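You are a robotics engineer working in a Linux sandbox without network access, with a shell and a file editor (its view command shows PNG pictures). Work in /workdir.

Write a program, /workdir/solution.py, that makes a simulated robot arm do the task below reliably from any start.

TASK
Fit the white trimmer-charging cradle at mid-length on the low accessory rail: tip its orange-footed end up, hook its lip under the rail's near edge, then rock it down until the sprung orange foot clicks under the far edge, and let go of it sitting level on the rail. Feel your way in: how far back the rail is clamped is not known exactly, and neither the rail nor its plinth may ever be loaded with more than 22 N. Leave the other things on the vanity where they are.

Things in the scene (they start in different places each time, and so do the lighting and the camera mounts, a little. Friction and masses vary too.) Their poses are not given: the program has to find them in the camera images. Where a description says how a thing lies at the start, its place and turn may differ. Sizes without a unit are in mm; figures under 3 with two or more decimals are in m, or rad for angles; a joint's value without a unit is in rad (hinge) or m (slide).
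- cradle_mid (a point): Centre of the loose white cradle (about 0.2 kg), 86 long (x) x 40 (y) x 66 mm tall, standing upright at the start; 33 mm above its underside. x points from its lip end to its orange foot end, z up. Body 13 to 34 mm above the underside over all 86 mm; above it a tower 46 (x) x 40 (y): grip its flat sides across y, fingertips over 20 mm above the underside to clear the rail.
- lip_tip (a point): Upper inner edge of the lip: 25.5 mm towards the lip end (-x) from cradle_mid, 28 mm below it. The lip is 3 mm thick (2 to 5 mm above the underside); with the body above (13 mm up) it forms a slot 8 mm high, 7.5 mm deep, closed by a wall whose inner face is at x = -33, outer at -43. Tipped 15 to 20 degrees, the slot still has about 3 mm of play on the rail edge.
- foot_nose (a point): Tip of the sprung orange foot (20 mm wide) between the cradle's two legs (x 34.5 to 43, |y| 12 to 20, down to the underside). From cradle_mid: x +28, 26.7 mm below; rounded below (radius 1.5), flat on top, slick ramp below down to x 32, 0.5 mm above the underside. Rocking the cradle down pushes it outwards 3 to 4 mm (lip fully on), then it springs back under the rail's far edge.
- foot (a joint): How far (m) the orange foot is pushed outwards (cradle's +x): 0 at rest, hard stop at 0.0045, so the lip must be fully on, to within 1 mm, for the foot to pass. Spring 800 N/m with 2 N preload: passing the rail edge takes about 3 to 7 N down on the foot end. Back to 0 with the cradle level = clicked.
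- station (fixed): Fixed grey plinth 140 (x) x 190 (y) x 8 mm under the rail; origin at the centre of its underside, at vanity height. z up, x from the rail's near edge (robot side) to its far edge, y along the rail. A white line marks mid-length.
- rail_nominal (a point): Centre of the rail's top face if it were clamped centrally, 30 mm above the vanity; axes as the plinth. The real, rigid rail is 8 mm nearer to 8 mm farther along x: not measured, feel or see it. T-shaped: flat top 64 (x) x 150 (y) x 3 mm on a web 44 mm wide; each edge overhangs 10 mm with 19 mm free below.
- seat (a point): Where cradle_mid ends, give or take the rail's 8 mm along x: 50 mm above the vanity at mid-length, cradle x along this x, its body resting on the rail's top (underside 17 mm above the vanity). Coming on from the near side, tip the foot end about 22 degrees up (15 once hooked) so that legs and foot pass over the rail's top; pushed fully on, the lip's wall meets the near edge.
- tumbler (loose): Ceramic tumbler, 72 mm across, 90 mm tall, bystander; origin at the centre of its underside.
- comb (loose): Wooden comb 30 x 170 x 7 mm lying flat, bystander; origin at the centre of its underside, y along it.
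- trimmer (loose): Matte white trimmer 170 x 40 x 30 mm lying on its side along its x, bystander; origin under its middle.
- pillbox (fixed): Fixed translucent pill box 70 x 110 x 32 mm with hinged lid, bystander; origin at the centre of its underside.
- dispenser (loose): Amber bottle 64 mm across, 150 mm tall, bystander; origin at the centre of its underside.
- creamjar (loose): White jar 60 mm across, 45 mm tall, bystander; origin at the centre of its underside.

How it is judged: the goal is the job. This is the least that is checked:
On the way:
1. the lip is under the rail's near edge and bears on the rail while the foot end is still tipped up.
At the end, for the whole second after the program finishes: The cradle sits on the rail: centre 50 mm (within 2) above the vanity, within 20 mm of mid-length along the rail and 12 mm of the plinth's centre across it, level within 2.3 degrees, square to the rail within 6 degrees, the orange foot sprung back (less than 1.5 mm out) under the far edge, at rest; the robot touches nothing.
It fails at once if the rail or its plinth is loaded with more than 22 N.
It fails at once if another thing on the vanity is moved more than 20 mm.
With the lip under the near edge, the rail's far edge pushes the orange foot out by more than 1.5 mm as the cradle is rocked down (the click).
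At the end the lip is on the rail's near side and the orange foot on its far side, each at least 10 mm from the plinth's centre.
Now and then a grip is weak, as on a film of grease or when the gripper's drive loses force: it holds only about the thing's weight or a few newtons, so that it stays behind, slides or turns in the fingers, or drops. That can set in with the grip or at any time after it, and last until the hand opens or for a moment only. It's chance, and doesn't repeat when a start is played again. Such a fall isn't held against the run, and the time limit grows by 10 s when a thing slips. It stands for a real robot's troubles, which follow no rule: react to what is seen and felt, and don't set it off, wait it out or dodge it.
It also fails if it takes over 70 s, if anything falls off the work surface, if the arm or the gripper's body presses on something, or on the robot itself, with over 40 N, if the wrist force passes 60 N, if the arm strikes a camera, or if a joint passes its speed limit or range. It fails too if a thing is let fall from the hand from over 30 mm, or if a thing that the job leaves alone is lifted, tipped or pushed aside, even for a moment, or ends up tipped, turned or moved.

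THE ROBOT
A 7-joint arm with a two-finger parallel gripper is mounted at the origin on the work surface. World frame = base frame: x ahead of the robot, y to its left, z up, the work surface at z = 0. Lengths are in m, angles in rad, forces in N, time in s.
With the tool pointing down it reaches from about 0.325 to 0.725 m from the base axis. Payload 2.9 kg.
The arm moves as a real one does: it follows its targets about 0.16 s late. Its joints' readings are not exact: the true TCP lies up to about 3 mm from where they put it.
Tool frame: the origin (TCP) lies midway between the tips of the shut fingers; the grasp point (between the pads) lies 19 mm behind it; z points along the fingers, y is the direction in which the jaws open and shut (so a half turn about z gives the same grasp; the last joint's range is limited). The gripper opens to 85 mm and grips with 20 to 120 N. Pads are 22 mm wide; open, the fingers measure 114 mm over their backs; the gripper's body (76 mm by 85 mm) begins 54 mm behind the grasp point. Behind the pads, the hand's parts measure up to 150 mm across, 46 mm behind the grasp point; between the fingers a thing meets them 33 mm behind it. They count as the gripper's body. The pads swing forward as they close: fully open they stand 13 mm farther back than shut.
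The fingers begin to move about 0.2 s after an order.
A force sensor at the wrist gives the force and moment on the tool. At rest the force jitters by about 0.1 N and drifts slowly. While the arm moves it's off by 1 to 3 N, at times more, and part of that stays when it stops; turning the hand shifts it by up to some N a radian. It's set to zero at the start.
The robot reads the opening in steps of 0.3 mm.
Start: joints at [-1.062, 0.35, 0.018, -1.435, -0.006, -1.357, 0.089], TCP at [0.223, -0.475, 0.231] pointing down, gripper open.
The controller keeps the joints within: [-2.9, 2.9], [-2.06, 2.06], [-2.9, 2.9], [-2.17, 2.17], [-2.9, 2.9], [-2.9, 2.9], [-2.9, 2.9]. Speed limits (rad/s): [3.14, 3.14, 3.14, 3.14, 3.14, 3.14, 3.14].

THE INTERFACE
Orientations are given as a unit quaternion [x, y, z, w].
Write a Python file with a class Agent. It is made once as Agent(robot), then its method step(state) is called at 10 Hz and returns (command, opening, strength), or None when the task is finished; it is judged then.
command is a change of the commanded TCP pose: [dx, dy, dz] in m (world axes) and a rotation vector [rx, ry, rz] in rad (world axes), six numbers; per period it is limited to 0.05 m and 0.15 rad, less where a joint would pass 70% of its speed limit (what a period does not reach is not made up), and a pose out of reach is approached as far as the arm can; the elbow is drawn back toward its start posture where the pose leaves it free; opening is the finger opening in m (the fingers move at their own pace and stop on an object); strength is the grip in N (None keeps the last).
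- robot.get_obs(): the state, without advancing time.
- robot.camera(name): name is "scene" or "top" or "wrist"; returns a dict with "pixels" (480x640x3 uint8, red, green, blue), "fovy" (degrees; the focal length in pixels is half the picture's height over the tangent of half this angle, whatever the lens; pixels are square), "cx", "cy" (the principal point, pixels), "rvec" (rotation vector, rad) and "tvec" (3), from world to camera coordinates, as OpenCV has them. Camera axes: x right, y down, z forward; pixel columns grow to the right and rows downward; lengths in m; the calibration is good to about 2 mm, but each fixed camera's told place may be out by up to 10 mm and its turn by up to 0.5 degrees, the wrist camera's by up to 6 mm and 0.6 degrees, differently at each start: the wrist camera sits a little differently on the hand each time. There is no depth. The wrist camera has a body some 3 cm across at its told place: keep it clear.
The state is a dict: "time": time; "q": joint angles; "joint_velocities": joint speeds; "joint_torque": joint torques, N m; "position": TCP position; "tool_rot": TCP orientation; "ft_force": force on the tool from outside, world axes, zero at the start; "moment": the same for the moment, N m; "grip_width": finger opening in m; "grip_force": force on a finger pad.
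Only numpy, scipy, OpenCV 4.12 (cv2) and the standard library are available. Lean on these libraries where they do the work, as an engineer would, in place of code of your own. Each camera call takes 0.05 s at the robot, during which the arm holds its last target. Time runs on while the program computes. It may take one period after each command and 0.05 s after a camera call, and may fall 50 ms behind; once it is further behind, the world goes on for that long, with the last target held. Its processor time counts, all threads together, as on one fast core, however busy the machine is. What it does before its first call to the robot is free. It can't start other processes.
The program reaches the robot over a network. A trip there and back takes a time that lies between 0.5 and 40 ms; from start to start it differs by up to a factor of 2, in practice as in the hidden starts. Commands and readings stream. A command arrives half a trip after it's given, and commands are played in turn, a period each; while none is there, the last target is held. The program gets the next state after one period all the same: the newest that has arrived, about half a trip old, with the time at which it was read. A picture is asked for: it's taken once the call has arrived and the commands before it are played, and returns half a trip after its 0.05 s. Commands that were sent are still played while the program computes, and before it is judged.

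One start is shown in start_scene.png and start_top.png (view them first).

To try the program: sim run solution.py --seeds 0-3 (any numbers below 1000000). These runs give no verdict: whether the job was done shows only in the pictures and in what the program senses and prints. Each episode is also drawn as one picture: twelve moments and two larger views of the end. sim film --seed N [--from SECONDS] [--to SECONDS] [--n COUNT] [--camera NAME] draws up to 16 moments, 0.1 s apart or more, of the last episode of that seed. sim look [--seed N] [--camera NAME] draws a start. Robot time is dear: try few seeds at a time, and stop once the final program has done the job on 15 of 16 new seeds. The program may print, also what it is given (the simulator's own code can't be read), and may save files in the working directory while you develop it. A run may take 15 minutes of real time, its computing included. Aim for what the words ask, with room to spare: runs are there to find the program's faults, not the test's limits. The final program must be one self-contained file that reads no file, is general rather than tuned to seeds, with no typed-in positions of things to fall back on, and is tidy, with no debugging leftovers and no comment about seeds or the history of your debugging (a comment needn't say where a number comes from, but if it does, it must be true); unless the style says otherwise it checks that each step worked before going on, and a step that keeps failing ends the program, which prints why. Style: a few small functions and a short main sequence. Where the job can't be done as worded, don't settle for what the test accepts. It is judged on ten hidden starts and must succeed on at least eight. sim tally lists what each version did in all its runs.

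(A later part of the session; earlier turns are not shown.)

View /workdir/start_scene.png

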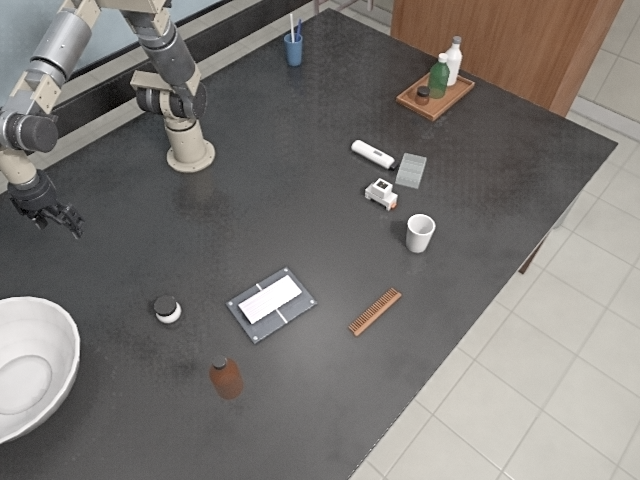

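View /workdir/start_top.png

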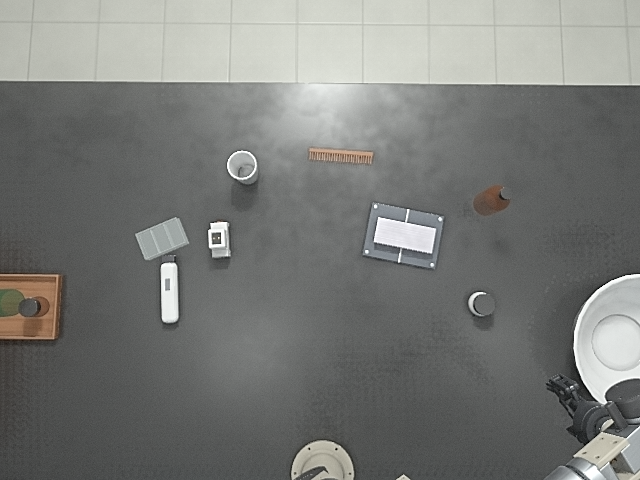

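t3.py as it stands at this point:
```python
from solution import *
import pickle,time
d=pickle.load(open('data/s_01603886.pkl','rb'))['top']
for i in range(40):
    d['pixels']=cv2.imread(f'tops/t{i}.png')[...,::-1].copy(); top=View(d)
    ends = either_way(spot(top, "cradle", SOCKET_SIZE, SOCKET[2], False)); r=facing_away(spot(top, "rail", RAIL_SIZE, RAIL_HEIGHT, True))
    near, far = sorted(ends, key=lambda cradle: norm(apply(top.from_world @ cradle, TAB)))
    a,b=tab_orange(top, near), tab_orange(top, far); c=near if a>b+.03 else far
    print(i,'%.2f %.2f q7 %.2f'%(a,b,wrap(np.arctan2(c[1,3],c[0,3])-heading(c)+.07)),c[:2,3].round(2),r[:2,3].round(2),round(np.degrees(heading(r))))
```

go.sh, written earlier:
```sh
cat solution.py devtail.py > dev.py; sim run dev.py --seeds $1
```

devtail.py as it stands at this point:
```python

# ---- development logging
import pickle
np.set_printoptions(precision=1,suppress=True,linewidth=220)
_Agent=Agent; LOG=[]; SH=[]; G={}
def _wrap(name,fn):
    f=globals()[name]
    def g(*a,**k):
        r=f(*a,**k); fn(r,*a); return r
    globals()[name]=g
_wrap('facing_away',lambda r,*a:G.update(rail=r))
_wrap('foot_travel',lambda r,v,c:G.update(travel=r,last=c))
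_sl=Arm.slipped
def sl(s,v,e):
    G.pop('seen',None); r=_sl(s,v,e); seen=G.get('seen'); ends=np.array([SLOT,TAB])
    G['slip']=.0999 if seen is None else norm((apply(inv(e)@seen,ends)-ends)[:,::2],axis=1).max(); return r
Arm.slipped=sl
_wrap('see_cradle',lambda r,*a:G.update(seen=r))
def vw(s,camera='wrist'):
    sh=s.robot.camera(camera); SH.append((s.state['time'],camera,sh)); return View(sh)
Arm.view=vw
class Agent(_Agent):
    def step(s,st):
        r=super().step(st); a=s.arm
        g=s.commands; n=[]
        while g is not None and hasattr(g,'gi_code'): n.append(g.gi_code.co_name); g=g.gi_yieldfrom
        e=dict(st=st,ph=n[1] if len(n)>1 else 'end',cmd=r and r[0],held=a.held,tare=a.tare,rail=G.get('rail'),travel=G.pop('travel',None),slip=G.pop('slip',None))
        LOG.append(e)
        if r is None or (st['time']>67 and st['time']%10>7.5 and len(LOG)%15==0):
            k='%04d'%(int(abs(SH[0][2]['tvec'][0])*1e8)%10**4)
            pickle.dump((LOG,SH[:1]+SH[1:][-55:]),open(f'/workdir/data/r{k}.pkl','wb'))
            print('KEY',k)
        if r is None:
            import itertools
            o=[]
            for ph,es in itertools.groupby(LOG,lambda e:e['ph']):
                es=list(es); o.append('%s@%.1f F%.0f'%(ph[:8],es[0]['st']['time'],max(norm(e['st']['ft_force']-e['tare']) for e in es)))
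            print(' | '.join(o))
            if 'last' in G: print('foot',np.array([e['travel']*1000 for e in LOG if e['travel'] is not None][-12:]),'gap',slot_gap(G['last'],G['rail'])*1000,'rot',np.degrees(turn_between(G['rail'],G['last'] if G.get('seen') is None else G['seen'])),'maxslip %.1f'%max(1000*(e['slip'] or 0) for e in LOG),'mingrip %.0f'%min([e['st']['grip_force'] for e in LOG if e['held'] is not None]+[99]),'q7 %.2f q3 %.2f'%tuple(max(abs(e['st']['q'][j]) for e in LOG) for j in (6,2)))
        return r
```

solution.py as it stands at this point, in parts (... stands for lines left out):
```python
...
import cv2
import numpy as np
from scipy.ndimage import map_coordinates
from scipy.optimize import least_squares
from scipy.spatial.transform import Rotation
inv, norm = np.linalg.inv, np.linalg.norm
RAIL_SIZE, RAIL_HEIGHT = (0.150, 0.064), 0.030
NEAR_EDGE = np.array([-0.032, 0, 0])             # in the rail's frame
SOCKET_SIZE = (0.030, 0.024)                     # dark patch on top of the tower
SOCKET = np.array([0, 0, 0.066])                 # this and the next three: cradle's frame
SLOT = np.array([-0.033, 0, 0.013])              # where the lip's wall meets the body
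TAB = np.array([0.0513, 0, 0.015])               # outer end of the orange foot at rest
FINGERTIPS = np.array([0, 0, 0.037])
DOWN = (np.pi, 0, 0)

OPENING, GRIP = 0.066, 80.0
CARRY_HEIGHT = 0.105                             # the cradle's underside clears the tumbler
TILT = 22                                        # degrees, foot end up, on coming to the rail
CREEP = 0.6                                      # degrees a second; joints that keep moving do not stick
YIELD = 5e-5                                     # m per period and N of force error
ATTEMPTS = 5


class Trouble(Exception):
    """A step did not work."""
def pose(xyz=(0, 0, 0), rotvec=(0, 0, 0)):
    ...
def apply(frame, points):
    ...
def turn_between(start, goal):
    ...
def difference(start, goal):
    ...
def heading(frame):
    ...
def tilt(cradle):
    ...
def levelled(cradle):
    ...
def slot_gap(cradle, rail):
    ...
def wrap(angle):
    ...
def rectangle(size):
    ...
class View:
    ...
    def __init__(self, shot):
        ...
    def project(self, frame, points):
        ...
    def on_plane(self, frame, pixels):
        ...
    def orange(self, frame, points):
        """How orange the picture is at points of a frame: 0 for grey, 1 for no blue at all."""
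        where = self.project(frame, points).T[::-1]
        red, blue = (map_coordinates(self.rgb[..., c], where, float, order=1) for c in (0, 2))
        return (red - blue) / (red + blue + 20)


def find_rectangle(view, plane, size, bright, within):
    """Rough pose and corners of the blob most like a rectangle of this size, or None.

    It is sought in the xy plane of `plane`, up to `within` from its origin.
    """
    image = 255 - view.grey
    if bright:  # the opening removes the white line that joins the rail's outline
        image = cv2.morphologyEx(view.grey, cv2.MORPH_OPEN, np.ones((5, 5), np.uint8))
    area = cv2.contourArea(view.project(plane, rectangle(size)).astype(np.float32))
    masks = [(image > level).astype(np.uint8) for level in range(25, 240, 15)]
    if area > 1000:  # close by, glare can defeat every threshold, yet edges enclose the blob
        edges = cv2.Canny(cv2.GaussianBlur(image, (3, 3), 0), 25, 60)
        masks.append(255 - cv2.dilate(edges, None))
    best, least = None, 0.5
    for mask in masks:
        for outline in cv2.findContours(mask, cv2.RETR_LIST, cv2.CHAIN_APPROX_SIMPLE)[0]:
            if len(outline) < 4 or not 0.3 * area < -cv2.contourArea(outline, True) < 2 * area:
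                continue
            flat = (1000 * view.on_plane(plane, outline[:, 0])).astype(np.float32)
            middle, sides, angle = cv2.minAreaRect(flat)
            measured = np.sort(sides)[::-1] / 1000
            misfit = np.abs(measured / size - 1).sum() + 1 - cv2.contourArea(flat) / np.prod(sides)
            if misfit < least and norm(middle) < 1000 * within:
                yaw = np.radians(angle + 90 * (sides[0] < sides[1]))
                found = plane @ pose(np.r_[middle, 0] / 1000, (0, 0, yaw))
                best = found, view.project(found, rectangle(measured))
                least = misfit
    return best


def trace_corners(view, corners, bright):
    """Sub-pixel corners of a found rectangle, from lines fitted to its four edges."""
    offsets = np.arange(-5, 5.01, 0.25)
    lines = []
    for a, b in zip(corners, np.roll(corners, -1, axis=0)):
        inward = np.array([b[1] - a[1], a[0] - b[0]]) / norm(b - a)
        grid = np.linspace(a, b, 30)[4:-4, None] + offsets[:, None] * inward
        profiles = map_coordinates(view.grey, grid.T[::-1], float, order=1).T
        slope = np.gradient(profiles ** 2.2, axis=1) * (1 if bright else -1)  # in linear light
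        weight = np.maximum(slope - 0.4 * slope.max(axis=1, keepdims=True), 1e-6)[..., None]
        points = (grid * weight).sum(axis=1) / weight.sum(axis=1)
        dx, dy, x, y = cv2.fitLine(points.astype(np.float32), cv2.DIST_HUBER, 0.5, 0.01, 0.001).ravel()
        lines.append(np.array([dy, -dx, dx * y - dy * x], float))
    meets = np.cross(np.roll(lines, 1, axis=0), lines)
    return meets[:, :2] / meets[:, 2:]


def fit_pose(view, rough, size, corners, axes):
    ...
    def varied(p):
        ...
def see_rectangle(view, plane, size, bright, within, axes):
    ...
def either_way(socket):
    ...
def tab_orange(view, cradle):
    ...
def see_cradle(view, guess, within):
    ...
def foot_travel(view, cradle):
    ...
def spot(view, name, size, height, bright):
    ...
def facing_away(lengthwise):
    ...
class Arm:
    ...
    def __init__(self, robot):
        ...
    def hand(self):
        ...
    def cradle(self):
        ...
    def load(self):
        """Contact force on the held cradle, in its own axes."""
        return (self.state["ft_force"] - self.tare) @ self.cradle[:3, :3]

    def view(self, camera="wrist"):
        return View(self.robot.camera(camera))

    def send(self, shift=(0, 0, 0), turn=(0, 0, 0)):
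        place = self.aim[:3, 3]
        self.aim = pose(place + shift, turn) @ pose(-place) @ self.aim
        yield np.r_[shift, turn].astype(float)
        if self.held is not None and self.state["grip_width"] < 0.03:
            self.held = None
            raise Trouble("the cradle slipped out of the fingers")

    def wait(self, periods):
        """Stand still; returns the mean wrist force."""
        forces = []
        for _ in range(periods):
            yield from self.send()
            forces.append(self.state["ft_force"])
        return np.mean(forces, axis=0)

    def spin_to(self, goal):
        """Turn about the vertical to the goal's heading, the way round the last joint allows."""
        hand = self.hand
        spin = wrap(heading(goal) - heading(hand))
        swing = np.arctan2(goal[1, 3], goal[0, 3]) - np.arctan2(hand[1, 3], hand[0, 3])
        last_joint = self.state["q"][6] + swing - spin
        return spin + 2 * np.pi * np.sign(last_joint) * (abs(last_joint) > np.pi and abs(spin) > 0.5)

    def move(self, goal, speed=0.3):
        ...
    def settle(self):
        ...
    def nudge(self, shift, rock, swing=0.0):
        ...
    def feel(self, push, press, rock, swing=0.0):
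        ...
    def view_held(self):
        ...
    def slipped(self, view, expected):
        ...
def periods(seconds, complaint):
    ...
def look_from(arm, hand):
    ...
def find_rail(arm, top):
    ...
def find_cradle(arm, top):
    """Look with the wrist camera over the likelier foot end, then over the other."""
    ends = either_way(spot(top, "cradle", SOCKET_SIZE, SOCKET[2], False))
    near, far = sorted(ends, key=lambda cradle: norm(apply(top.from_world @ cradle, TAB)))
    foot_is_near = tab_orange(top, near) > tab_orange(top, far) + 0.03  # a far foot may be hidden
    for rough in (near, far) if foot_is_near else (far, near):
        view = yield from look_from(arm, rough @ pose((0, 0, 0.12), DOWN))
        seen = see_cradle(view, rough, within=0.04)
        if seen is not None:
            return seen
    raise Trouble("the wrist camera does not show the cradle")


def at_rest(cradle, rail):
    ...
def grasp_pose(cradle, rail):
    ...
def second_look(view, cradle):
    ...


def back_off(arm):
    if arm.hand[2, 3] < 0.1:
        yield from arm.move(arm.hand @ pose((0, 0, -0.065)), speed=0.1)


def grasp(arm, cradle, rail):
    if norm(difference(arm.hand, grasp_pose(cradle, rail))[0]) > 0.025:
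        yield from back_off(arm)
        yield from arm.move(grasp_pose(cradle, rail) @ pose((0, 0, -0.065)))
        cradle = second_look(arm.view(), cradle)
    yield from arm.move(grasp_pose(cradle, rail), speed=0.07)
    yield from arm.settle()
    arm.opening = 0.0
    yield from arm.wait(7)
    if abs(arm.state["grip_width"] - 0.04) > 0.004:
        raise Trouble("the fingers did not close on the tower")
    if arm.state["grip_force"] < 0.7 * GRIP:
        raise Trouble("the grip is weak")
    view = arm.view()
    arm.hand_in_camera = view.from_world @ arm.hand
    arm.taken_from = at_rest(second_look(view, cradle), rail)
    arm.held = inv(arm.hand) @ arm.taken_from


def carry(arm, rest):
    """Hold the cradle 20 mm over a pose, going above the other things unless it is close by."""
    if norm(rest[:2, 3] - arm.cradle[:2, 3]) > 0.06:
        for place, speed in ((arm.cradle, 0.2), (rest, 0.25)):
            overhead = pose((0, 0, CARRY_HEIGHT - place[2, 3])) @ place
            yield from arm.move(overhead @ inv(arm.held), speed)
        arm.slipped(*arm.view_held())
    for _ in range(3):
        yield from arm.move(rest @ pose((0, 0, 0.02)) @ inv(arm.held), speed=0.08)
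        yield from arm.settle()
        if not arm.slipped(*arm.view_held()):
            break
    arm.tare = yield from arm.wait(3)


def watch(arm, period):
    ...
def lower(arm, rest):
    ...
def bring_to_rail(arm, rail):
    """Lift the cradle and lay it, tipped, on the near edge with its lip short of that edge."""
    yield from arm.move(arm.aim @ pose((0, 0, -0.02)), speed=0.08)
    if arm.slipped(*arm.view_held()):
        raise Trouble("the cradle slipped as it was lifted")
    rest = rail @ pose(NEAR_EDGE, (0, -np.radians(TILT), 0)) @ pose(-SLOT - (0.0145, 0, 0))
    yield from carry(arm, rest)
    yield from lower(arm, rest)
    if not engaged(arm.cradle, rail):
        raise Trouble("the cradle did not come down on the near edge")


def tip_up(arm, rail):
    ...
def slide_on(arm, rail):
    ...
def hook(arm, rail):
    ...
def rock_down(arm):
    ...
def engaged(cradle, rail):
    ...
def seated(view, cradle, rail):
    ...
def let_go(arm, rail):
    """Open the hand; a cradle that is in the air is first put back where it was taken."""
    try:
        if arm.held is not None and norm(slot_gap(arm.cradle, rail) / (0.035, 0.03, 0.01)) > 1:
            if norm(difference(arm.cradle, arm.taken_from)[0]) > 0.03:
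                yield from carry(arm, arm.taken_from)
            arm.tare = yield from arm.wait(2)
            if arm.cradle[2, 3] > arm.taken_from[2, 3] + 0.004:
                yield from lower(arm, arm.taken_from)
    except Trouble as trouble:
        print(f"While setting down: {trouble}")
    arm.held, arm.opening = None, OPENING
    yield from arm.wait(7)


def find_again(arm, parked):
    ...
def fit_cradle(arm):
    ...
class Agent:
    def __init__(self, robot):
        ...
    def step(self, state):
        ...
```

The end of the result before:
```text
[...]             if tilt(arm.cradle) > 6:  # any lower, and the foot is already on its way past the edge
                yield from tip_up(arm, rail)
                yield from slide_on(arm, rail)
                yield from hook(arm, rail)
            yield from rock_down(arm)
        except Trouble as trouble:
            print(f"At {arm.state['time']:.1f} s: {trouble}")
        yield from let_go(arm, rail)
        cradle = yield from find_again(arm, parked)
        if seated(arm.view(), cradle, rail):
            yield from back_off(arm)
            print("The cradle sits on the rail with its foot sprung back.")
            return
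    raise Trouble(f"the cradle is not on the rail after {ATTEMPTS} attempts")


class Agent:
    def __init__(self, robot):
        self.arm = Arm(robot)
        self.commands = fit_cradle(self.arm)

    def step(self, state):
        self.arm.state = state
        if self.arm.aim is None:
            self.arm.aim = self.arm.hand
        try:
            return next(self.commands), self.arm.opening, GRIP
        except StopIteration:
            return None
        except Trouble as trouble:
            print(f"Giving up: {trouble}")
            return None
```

```bash
cd /workdir; cat > t6.py <<'E'
from solution import *
import pickle,glob
im=[]
for k in sorted(glob.glob('data/r????.pkl')):
    L,S=pickle.load(open(k,'rb'))
    if S[1][0]>5: continue
    rough=facing_away(spot(View(S[0][2]),'r',RAIL_SIZE,.03,True)); v=View(S[1][2])
    f=find_rectangle(v,rough,RAIL_SIZE,True,.04); e=9
    I=v.rgb[...,::-1].copy()
    if f is not None:
        c=trace_corners(v,trace_corners(v,f[1],True),True); T,e=fit_pose(v,f[0],RAIL_SIZE,c,[2]); print(k,round(e,2),T[2,3].round(4))
        cv2.polylines(I,[f[1].astype(np.int32)],True,(0,0,255)); cv2.polylines(I,[c.astype(np.int32)],True,(0,255,0))
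    else: print(k,None)
    if e>1.2: im.append(cv2.resize(I[30:280,180:520],None,fx=2,fy=2))
if im: cv2.imwrite('m.png',np.hstack(im))
E
python3 t6.py
```

View /workdir/m.png

```text
data/r0748.pkl None
data/r0826.pkl 0.28 0.0312
data/r1194.pkl 0.53 0.0292
data/r1635.pkl 0.3 0.0278
data/r2529.pkl None
data/r2953.pkl 0.21 0.028
data/r6587.pkl 0.12 0.0232
data/r7912.pkl 0.29 0.0326
data/r8062.pkl 0.29 0.0303
```

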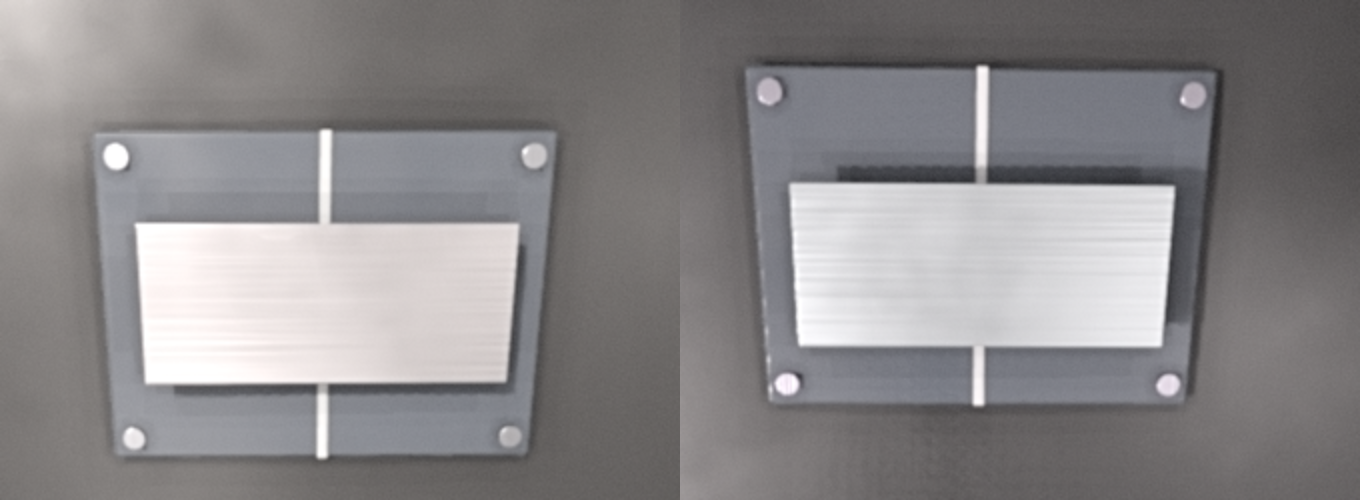

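```bash
cd /workdir; python3 - <<'E'
s=open('solution.py').read()
def sub(a,b):
    global s
    assert a in s,a; s=s.replace(a,b)
sub('''    image = 255 - view.grey
    if bright:  # the opening removes the white line that joins the rail's outline
        image = cv2.morphologyEx(view.grey, cv2.MORPH_OPEN, np.ones((5, 5), np.uint8))
    area = cv2.contourArea(view.project(plane, rectangle(size)).astype(np.float32))
''','''    area = cv2.contourArea(view.project(plane, rectangle(size)).astype(np.float32))
    image = 255 - view.grey
    if bright:  # the opening removes the white line that joins the rail's outline
        width = 2 * round(area ** 0.5 / 20) + 1
        image = cv2.morphologyEx(view.grey, cv2.MORPH_OPEN, np.ones((width, width), np.uint8))
''')
sub("# close by, glare can defeat every threshold, yet edges enclose the blob","# glare can defeat every threshold, yet edges still enclose a large blob")
sub('''        dx, dy, x, y = cv2.fitLine(points.astype(np.float32), cv2.DIST_HUBER, 0.5, 0.01, 0.001).ravel()
''','''        line = cv2.fitLine(points.astype(np.float32), cv2.DIST_HUBER, 0.5, 0.01, 0.001)
        dx, dy, x, y = line.ravel()
''')
sub("# degrees a second; joints that keep moving do not stick","# degrees a second: keeps the joints from sticking")
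sub('''def wait(self, periods):
        """Stand still; returns''','''def wait(self, count):
        """Stand still for some periods; returns'''); sub("for _ in range(periods):","for _ in range(count):")
sub("0 for grey, 1 for no blue at all.","red over blue, 0 for grey.")
sub('''        return spin + 2 * np.pi * np.sign(last_joint) * (abs(last_joint) > np.pi and abs(spin) > 0.5)
''','''        if abs(last_joint) > np.pi and abs(spin) > 0.5:
            spin += 2 * np.pi * np.sign(last_joint)
        return spin
''')
sub('''speed=0.08)
    if arm.slipped(''','''speed=0.08)
    arm.tare = yield from arm.wait(1)
    if arm.slipped(''')
sub('''        if arm.held is not None and norm(slot_gap(arm.cradle, rail) / (0.035, 0.03, 0.01)) > 1:
''','''        if arm.held is not None and any(abs(slot_gap(arm.cradle, rail)) > (0.035, 0.03, 0.01)):
''')
sub("            arm.tare = yield from arm.wait(2)\n","")
sub('''a cradle that is in the air is first put back where it was taken.''','''a cradle that is not at the rail is first put back where it was taken.''')
sub('''    def send(self, shift=(0, 0, 0), turn=(0, 0, 0)):
''','''    def send(self, shift=(0, 0, 0), turn=(0, 0, 0)):
        """Give one period's command, and notice if the cradle has left the fingers."""
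''')
sub('''def grasp(arm, cradle, rail):
''','''def grasp(arm, cradle, rail):
    """Grip the tower, wrist camera over the foot end, and note how it sits in the hand."""
''')
sub('''    for rough in (near, far) if foot_is_near else (far, near):
        view = yield from look_from(arm, rough @ pose((0, 0, 0.12), DOWN))
        seen = see_cradle(view, rough, within=0.04)
        if seen is not None:
            return seen
''','''    for rough in (near, far) if foot_is_near else (far, near):
        for above in ((0, 0, 0.12), (0, 0.05, 0.13)):
            view = yield from look_from(arm, rough @ pose(above, DOWN))
            seen = see_cradle(view, rough, within=0.04)
            if seen is not None:
                return seen
''')
open('solution.py','w').write(s)
d=open('devtail.py').read()
d=d.replace("            if 'last' in G:","""            hk=[i for i,e in enumerate(LOG) if e['ph']=='hook']
            if hk:
                def C(e): return pose(e['st']['position'],Rotation.from_quat(e['st']['tool_rot']).as_rotvec())@e['held']
                es=[e for e in LOG[hk[-1]-3:hk[-1]+6] if e['held'] is not None]; e=LOG[hk[-1]]; i0=hk[-1]
                while i0-1 in hk: i0-=1
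                print('hook pull %.1f N tilt %.1f rise %.1f'%(min(((e['st']['ft_force']-e['tare'])@C(e)[:3,:3])[2] for e in es),tilt(C(e)),1000*(slot_gap(C(LOG[i0]),e['rail'])-slot_gap(C(e),e['rail']))[2]),'wall gap',slot_gap(C(LOG[i0]),e['rail'])*1000)
            if 'last' in G:""")
open('devtail.py','w').write(d)
E
python3 t6.py; python3 t3.py | diff - a.txt && echo same; rm data/r*.pkl; sh go.sh 100-103
```

```text
data/r0748.pkl 0.26 0.0285
data/r0826.pkl 0.28 0.0312
data/r1194.pkl 0.54 0.0292
data/r1635.pkl 0.3 0.0278
data/r2529.pkl 0.36 0.0255
data/r2953.pkl 0.21 0.028
data/r6587.pkl 0.12 0.0232
data/r7912.pkl 0.29 0.0326
data/r8062.pkl 0.29 0.0303
same
seed 100: ran (37.05 s)
  peaks (forces smoothed over 0.04 s; joint_speed as a share of its limit): {'wrist_N': 7.84, 'joint_speed': 0.3}
  printed:
    The cradle sits on the rail with its foot sprung back.
    KEY 4038
    find_rai@0.0 F2 | find_cra@2.5 F3 | grasp@4.8 F5 | bring_to@9.1 F4 | slide_on@21.0 F6 | hook@25.7 F6 | rock_dow@28.3 F9 | let_go@33.4 F10 | back_off@34.2 F2 | end@35.7 F2
    hook pull -3.7 N tilt 14.9 rise 3.6 wall gap [0.5 0.3 1.6]
    foot [0.2 0.2 0.2 0.5 2.  2.9 3.  0.  0.  0.5] gap [ 0.5  0.3 -0.2] rot [ 0.6  0.4 -0.2] maxslip 1.9 mingrip 83 q7 1.34 q3 0.31
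seed 101: ran (37.11 s)
  peaks (forces smoothed over 0.04 s; joint_speed as a share of its limit): {'wrist_N': 8.09, 'joint_speed': 0.28}
  printed:
    The cradle sits on the rail with its foot sprung back.
    KEY 9628
    find_rai@0.0 F2 | find_cra@2.5 F1 | grasp@4.8 F4 | bring_to@9.1 F4 | slide_on@21.1 F8 | hook@25.8 F6 | rock_dow@28.3 F9 | let_go@33.5 F8 | back_off@34.2 F2 | end@35.8 F2
    hook pull -6.2 N tilt 14.8 rise 3.4 wall gap [1.3 0.8 1.8]
    foot [0.6 0.7 0.6 0.8 1.9 2.7 2.6 0.2 0.1 0. ] gap [0.1 0.8 0.5] rot [ 0.1  0.7 -0.3] maxslip 1.4 mingrip 83 q7 1.21 q3 0.39
seed 102: ran (38.37 s)
  peaks (forces smoothed over 0.04 s; joint_speed as a share of its limit): {'wrist_N': 7.56, 'joint_speed': 0.46}
  printed:
    The cradle sits on the rail with its foot sprung back.
    KEY 3353
    find_rai@0.0 F2 | find_cra@2.7 F2 | grasp@5.8 F5 | bring_to@10.1 F7 | slide_on@21.7 F6 | hook@27.1 F6 | rock_dow@29.6 F9 | let_go@34.7 F7 | back_off@35.5 F2 | end@37.0 F2
    hook pull -4.7 N tilt 15.3 rise 3.4 wall gap [-2.2  0.4 -0.6]
    foot [-0.4 -0.4 -0.4 -0.4  0.8  1.9  1.8  0.8 -0.7  0.2] gap [0.4 0.4 0.4] rot [-0.2  0.8 -0.2] maxslip 1.7 mingrip 83 q7 2.74 q3 0.34
seed 103: ran (38.54 s)
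  peaks (forces smoothed over 0.04 s; joint_speed as a share of its limit): {'wrist_N': 7.57, 'joint_speed': 0.7}
  printed:
    The cradle sits on the rail with its foot sprung back.
    KEY 4998
    find_rai@0.0 F3 | find_cra@2.2 F2 | grasp@4.8 F2 | bring_to@9.1 F3 | slide_on@21.9 F5 | hook@26.4 F6 | rock_dow@30.3 F9 | let_go@34.9 F9 | back_off@35.7 F2 | end@37.2 F2
    hook pull -2.9 N tilt 13.6 rise 3.2 wall gap [ 0.9 -2.4  1. ]
    foot [-0.5 -0.5 -0.5  0.6  2.1  2.1 -0.6 -0.5  0.3] gap [ 1.3 -3.5  0.8] rot [ 0.   1.  -0.8] maxslip 2.1 mingrip 84 q7 2.27 q3 0.26
seed 100 drawn, picture: /workdir/pics/film_20_100.png
seed 101 drawn, picture: /workdir/pics/film_20_101.png
seed 102 drawn, picture: /workdir/pics/film_20_102.png
seed 103 drawn, picture: /workdir/pics/film_20_103.png
4 run
```

```bash
cd /workdir; sh go.sh 104-109 | grep -v drawn
```

```text
seed 104: ran (36.37 s)
  peaks (forces smoothed over 0.04 s; joint_speed as a share of its limit): {'wrist_N': 7.72, 'joint_speed': 0.32}
  printed:
    The cradle sits on the rail with its foot sprung back.
    KEY 8785
    find_rai@0.0 F1 | find_cra@2.3 F2 | grasp@4.3 F4 | bring_to@8.6 F5 | slide_on@20.5 F6 | hook@25.1 F6 | rock_dow@27.5 F8 | let_go@32.7 F9 | back_off@33.5 F2 | end@35.0 F2
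    hook pull -3.4 N tilt 15.1 rise 3.5 wall gap [1.3 0.6 1.6]
    foot [ 0.3  0.3  0.4  0.6  2.1  2.9  2.8  0.  -0.1  0.2] gap [0.8 0.4 0.2] rot [0.  0.3 0.1] maxslip 1.1 mingrip 83 q7 1.01 q3 0.28
seed 105: ran (34.94 s)
  peaks (forces smoothed over 0.04 s; joint_speed as a share of its limit): {'wrist_N': 8.66, 'joint_speed': 0.19}
  printed:
    The cradle sits on the rail with its foot sprung back.
    KEY 9782
    find_rai@0.0 F2 | find_cra@3.0 F3 | grasp@4.4 F4 | bring_to@8.7 F4 | slide_on@18.6 F6 | hook@23.3 F6 | rock_dow@25.6 F9 | let_go@31.3 F10 | back_off@32.1 F2 | end@33.6 F2
    hook pull -4.4 N tilt 15.6 rise 3.4 wall gap [ 0.6  1.3 -0.2]
    foot [0.6 0.7 0.8 0.6 1.6 2.9 3.1 3.1 0.8 1.  0.9] gap [ 0.7  1.3 -0.5] rot [ 0.5  0.6 -0.3] maxslip 0.7 mingrip 83 q7 0.25 q3 0.37
seed 106: ran (35.69 s)
  peaks (forces smoothed over 0.04 s; joint_speed as a share of its limit): {'wrist_N': 7.16, 'joint_speed': 0.24}
  printed:
    The cradle sits on the rail with its foot sprung back.
    KEY 5278
    find_rai@0.0 F1 | find_cra@2.6 F1 | grasp@4.9 F3 | bring_to@9.2 F4 | slide_on@20.0 F6 | hook@24.2 F6 | rock_dow@26.5 F9 | let_go@32.1 F9 | back_off@32.8 F3 | end@34.4 F2
    hook pull -3.4 N tilt 15.7 rise 3.1 wall gap [2.  1.  0.6]
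    foot [0.7 0.8 0.8 0.6 1.5 2.7 3.2 3.2 0.3 0.5 0.5] gap [0.9 0.9 0.2] rot [ 0.4  0.3 -0.2] maxslip 0.7 mingrip 83 q7 1.03 q3 0.44
seed 107: ran (37.28 s)
  peaks (forces smoothed over 0.04 s; joint_speed as a share of its limit): {'wrist_N': 9.02, 'joint_speed': 0.61}
  printed:
    The cradle sits on the rail with its foot sprung back.
    KEY 3263
    find_rai@0.0 F2 | find_cra@2.3 F2 | grasp@5.0 F6 | bring_to@9.3 F8 | slide_on@21.2 F5 | hook@25.8 F6 | rock_dow@28.5 F9 | let_go@33.6 F10 | back_off@34.4 F2 | end@36.0 F1
    hook pull -3.7 N tilt 14.9 rise 3.4 wall gap [1.3 1.1 1.5]
    foot [0.7 0.6 0.6 1.  2.3 3.2 3.2 0.4 0.3 0.8] gap [1.8 1.6 0.9] rot [ 0.5 -0.1 -0.2] maxslip 0.9 mingrip 84 q7 2.11 q3 0.32
seed 108: ran (38.48 s)
  peaks (forces smoothed over 0.04 s; joint_speed as a share of its limit): {'wrist_N': 7.28, 'joint_speed': 0.34}
  printed:
    The cradle sits on the rail with its foot sprung back.
    KEY 1811
    find_rai@0.0 F2 | find_cra@2.4 F2 | grasp@5.8 F3 | bring_to@10.1 F3 | slide_on@22.6 F6 | hook@27.4 F6 | rock_dow@29.8 F9 | let_go@34.9 F9 | back_off@35.6 F2 | end@37.2 F2
    hook pull -3.3 N tilt 14.9 rise 3.4 wall gap [0.4 1.1 1.3]
    foot [0.4 0.5 0.5 0.5 2.1 2.9 2.9 1.  0.2 1. ] gap [1.4 1.1 0.4] rot [-0.1  0.6 -0.2] maxslip 0.7 mingrip 84 q7 2.23 q3 0.45
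seed 109: ran (36.35 s)
  peaks (forces smoothed over 0.04 s; joint_speed as a share of its limit): {'wrist_N': 9.22, 'joint_speed': 0.55}
  printed:
    The cradle sits on the rail with its foot sprung back.
    KEY 8627
    find_rai@0.0 F3 | find_cra@2.7 F1 | grasp@4.9 F4 | bring_to@9.2 F6 | slide_on@20.1 F6 | hook@24.6 F6 | rock_dow@26.9 F10 | let_go@32.7 F11 | back_off@33.5 F2 | end@35.0 F2
    hook pull -2.9 N tilt 15.5 rise 3.2 wall gap [1.7 0.8 0.8]
    foot [0.5 0.6 0.9 0.7 1.8 3.1 3.1 3.2 0.8 1.  0.9] gap [1.5 0.6 0.4] rot [ 0.1  0.3 -0.3] maxslip 2.3 mingrip 83 q7 2.19 q3 0.33
6 run
```

```bash
cd /workdir; rm data/r*.pkl; sh go.sh 110-115 | grep -v drawn
```

```text
seed 110: ran (36.2 s)
  peaks (forces smoothed over 0.04 s; joint_speed as a share of its limit): {'wrist_N': 8.25, 'joint_speed': 0.54}
  printed:
    The cradle sits on the rail with its foot sprung back.
    KEY 5387
    find_rai@0.0 F2 | find_cra@2.3 F2 | grasp@4.3 F2 | bring_to@8.6 F4 | slide_on@20.5 F6 | hook@24.6 F6 | rock_dow@27.4 F9 | let_go@32.5 F10 | back_off@33.3 F2 | end@34.9 F2
    hook pull -3.9 N tilt 14.9 rise 3.6 wall gap [2.9 0.7 2.1]
    foot [0.4 0.5 0.1 0.6 1.9 2.4 2.5 0.  0.  0.4] gap [ 1.9 -0.2  0.9] rot [0.  0.2 0. ] maxslip 1.1 mingrip 83 q7 1.58 q3 0.28
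seed 111: ran (44.52 s)
  peaks (forces smoothed over 0.04 s; joint_speed as a share of its limit): {'wrist_N': 8.2, 'joint_speed': 0.38}
  printed:
    At 9.7 s: the cradle slipped as it was lifted
    At 14.8 s: the grip is weak
    The cradle sits on the rail with its foot sprung back.
    KEY 8883
    find_rai@0.0 F2 | find_cra@2.2 F1 | grasp@4.3 F3 | bring_to@8.6 F5 | let_go@9.7 F4 | grasp@13.1 F2 | let_go@14.8 F2 | grasp@15.4 F2 | bring_to@17.0 F2 | slide_on@28.5 F6 | hook@32.8 F6 | rock_dow@35.7 F9 | let_go@40.9 F10 | back_off@41.6 F3 | end@43.2 F2
    hook pull -2.8 N tilt 15.1 rise 3.4 wall gap [1.9 1.1 1. ]
    foot [0.2 0.3 0.3 0.4 2.3 3.  3.  0.3 0.  0.4] gap [1.8 0.9 0.5] rot [ 0.8  0.3 -0.3] maxslip 6.1 mingrip 14 q7 0.82 q3 0.30
seed 112: ran (38.53 s)
  peaks (forces smoothed over 0.04 s; joint_speed as a share of its limit): {'wrist_N': 8.03, 'joint_speed': 0.38}
  printed:
    The cradle sits on the rail with its foot sprung back.
    KEY 2886
    find_rai@0.0 F2 | find_cra@3.0 F1 | grasp@6.7 F2 | bring_to@10.9 F4 | slide_on@22.3 F6 | hook@27.1 F6 | rock_dow@29.2 F8 | let_go@34.9 F9 | back_off@35.7 F2 | end@37.2 F2
    hook pull -4.6 N tilt 15.9 rise 3.0 wall gap [-0.1  0.7 -1. ]
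    foot [ 0.1  0.2  0.1  0.1  0.5  2.2  2.   2.  -0.3 -0.2  1.1] gap [0.6 0.7 0. ] rot [ 0.6  0.5 -0.3] maxslip 2.5 mingrip 83 q7 2.07 q3 0.52
seed 113: ran (35.52 s)
  peaks (forces smoothed over 0.04 s; joint_speed as a share of its limit): {'wrist_N': 8.79, 'joint_speed': 0.42}
  printed:
    The cradle sits on the rail with its foot sprung back.
    KEY 3692
    find_rai@0.0 F2 | find_cra@2.2 F2 | grasp@4.3 F2 | bring_to@8.6 F4 | slide_on@18.5 F5 | hook@23.4 F6 | rock_dow@26.2 F11 | let_go@31.9 F11 | back_off@32.6 F3 | end@34.2 F2
    hook pull -3.3 N tilt 15.8 rise 3.3 wall gap [-0.   0.5 -1.7]
    foot [-0.2 -0.3 -0.3 -0.2  0.6  2.2  2.5 -0.3 -0.3 -0.2  0.2] gap [ 1.  -0.2  0.2] rot [-0.5  0.  -0.1] maxslip 3.0 mingrip 62 q7 0.92 q3 0.30
seed 114: ran (37.75 s)
  peaks (forces smoothed over 0.04 s; joint_speed as a share of its limit): {'wrist_N': 14.63, 'joint_speed': 0.31}
  printed:
    The cradle sits on the rail with its foot sprung back.
    KEY 4549
    find_rai@0.0 F2 | find_cra@2.1 F2 | grasp@5.0 F3 | bring_to@9.3 F4 | slide_on@21.4 F5 | hook@25.9 F6 | rock_dow@29.0 F12 | let_go@34.1 F10 | back_off@34.9 F2 | end@36.4 F2
    hook pull -11.8 N tilt 14.7 rise 3.4 wall gap [1.2 0.3 0.9]
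    foot [1.  1.  1.  1.3 2.1 2.8 2.9 0.7 0.5 1.4] gap [2.3 1.4 0.8] rot [ 0.4  0.5 -0.2] maxslip 0.7 mingrip 82 q7 1.99 q3 0.38
seed 115: ran (38.47 s)
  peaks (forces smoothed over 0.04 s; joint_speed as a share of its limit): {'wrist_N': 6.94, 'joint_speed': 0.32}
  printed:
    The cradle sits on the rail with its foot sprung back.
    KEY 0596
    find_rai@0.0 F2 | find_cra@2.2 F2 | grasp@6.0 F3 | bring_to@10.3 F3 | slide_on@22.4 F5 | hook@26.9 F6 | rock_dow@29.7 F9 | let_go@34.8 F8 | back_off@35.6 F3 | end@37.1 F3
    hook pull -3.5 N tilt 15.3 rise 3.1 wall gap [ 1.3  1.  -0. ]
    foot [0.6 0.6 0.4 0.5 1.2 2.6 2.7 0.4 0.3 0.7] gap [3.1 1.  0.8] rot [ 1.5 -0.4  0.1] maxslip 99.9 mingrip 83 q7 2.71 q3 0.44
6 run
```

```bash
cd /workdir; for s in $(seq 100 115); do f=$(sim look --seed $s --camera top | awk '{print $2}'); mv $f tops/t$s.png; done; python3 -c "
import cv2,glob,numpy as np
T=[]
for s in range(100,116):
    f=cv2.imread(glob.glob(f'pics/film_*_{s}.png')[0]); w=f[-450:,:600]; t=f[-450:,600:]
    a=cv2.resize(cv2.imread(f'tops/t{s}.png'),(600,450),interpolation=cv2.INTER_AREA)
    g=lambda x:cv2.cvtColor(x,cv2.COLOR_BGR2GRAY)
    o=np.dstack([g(t),g(t),g(a)])[100:330,70:500]
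    T.append(np.hstack([cv2.resize(w[90:350,200:440],(212,230)),o]))
T+=[T[0]*0]*2
cv2.imwrite('m.png',np.vstack([np.hstack(T[i:i+3]) for i in range(0,18,3)]))"; sim run solution.py --seeds 26; sim tally
```

View /workdir/m.png

```text
seed 26: ran (41.44 s)
  peaks (forces smoothed over 0.04 s; joint_speed as a share of its limit): {'wrist_N': 9.17, 'joint_speed': 0.32}
  printed:
    The cradle sits on the rail with its foot sprung back.
seed 26 drawn, picture: /workdir/pics/film_33_26.png
1 run
version 1, grab.py: 2 runs, on seeds 0-1; peak wrist force 0 N, highest fall 0 mm, largest shift of a thing to be left alone 0 mm
version 2, probe.py: 1 runs, on seeds 1; peak wrist force 34 N, highest fall 0 mm, largest shift of a thing to be left alone 0 mm
version 3, dev.py: 1 runs, on seeds 1; peak wrist force 2 N, highest fall 0 mm, largest shift of a thing to be left alone 0 mm
version 4, dev.py: 1 runs, on seeds 1; peak wrist force 30 N, highest fall 0 mm, largest shift of a thing to be left alone 0 mm
version 5, dev.py: 1 runs, on seeds 1; peak wrist force 8 N, highest fall 0 mm, largest shift of a thing to be left alone 0 mm
version 6, dev.py: 3 runs, on seeds 15,21,26; peak wrist force 18 N, highest fall 0 mm, largest shift of a thing to be left alone 0 mm
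version 7, dev.py: 4 runs, on seeds 2-3,15,21; peak wrist force 11 N, highest fall 0 mm, largest shift of a thing to be left alone 0 mm
version 8, devi.py: 1 runs, on seeds 4; peak wrist force 10 N, highest fall 0 mm, largest shift of a thing to be left alone 0 mm
version 9, devi.py: 1 runs, on seeds 5; peak wrist force 11 N, highest fall 0 mm, largest shift of a thing to be left alone 0 mm
version 10, devi.py: 1 runs, on seeds 6; peak wrist force 14 N, highest fall 0 mm, largest shift of a thing to be left alone 0 mm
version 11, dev.py: 16 runs, on seeds 100-115; peak wrist force 15 N, highest fall 0 mm, largest shift of a thing to be left alone 0 mm
version 12, solution.py as it stands: 1 runs, on seeds 26; peak wrist force 9 N, highest fall 0 mm, largest shift of a thing to be left alone 0 mm
```

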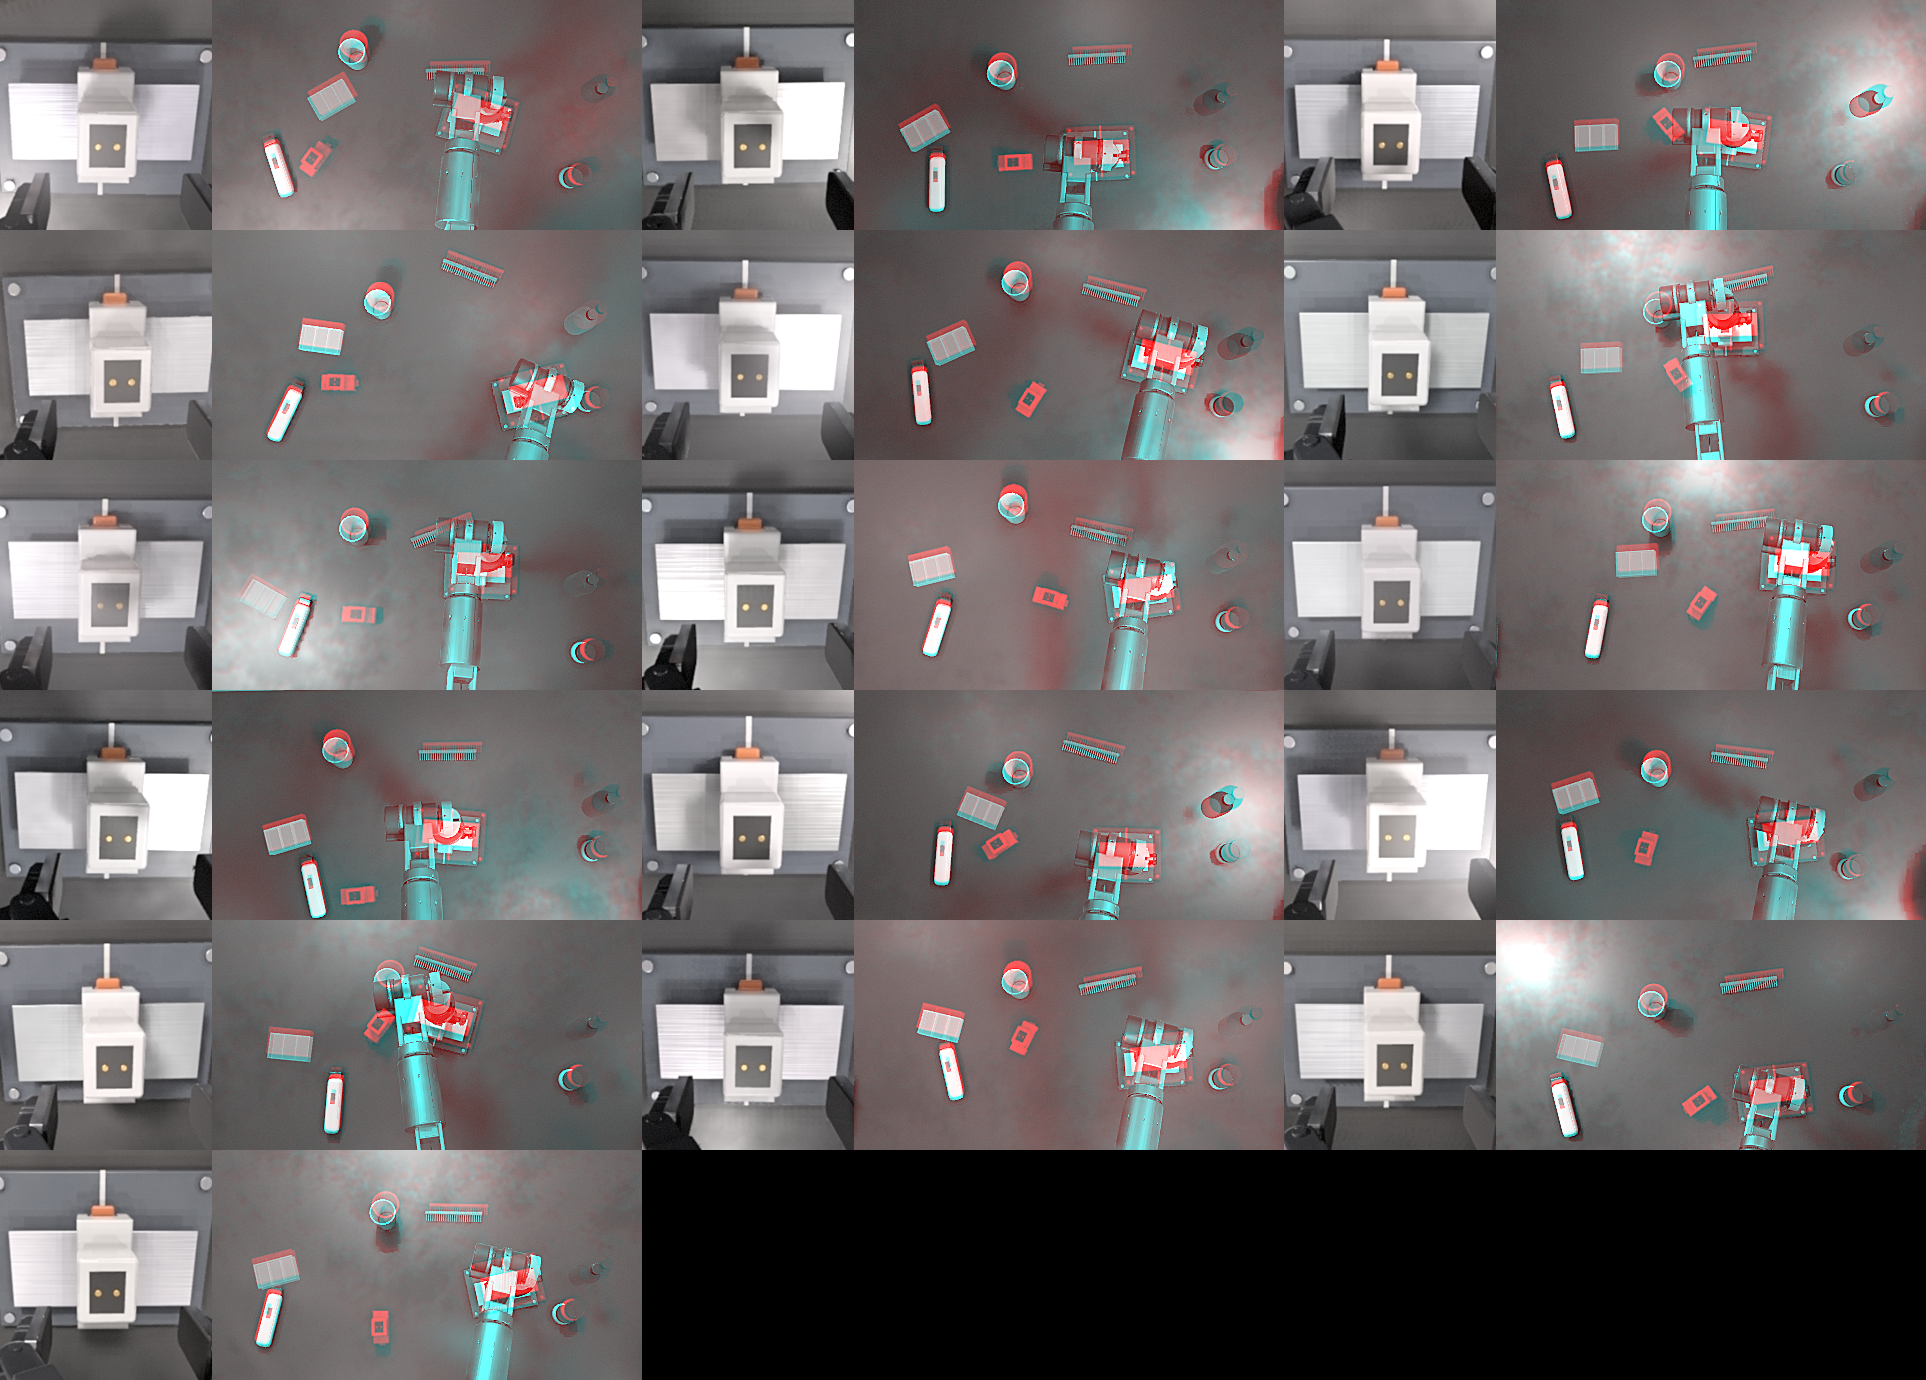

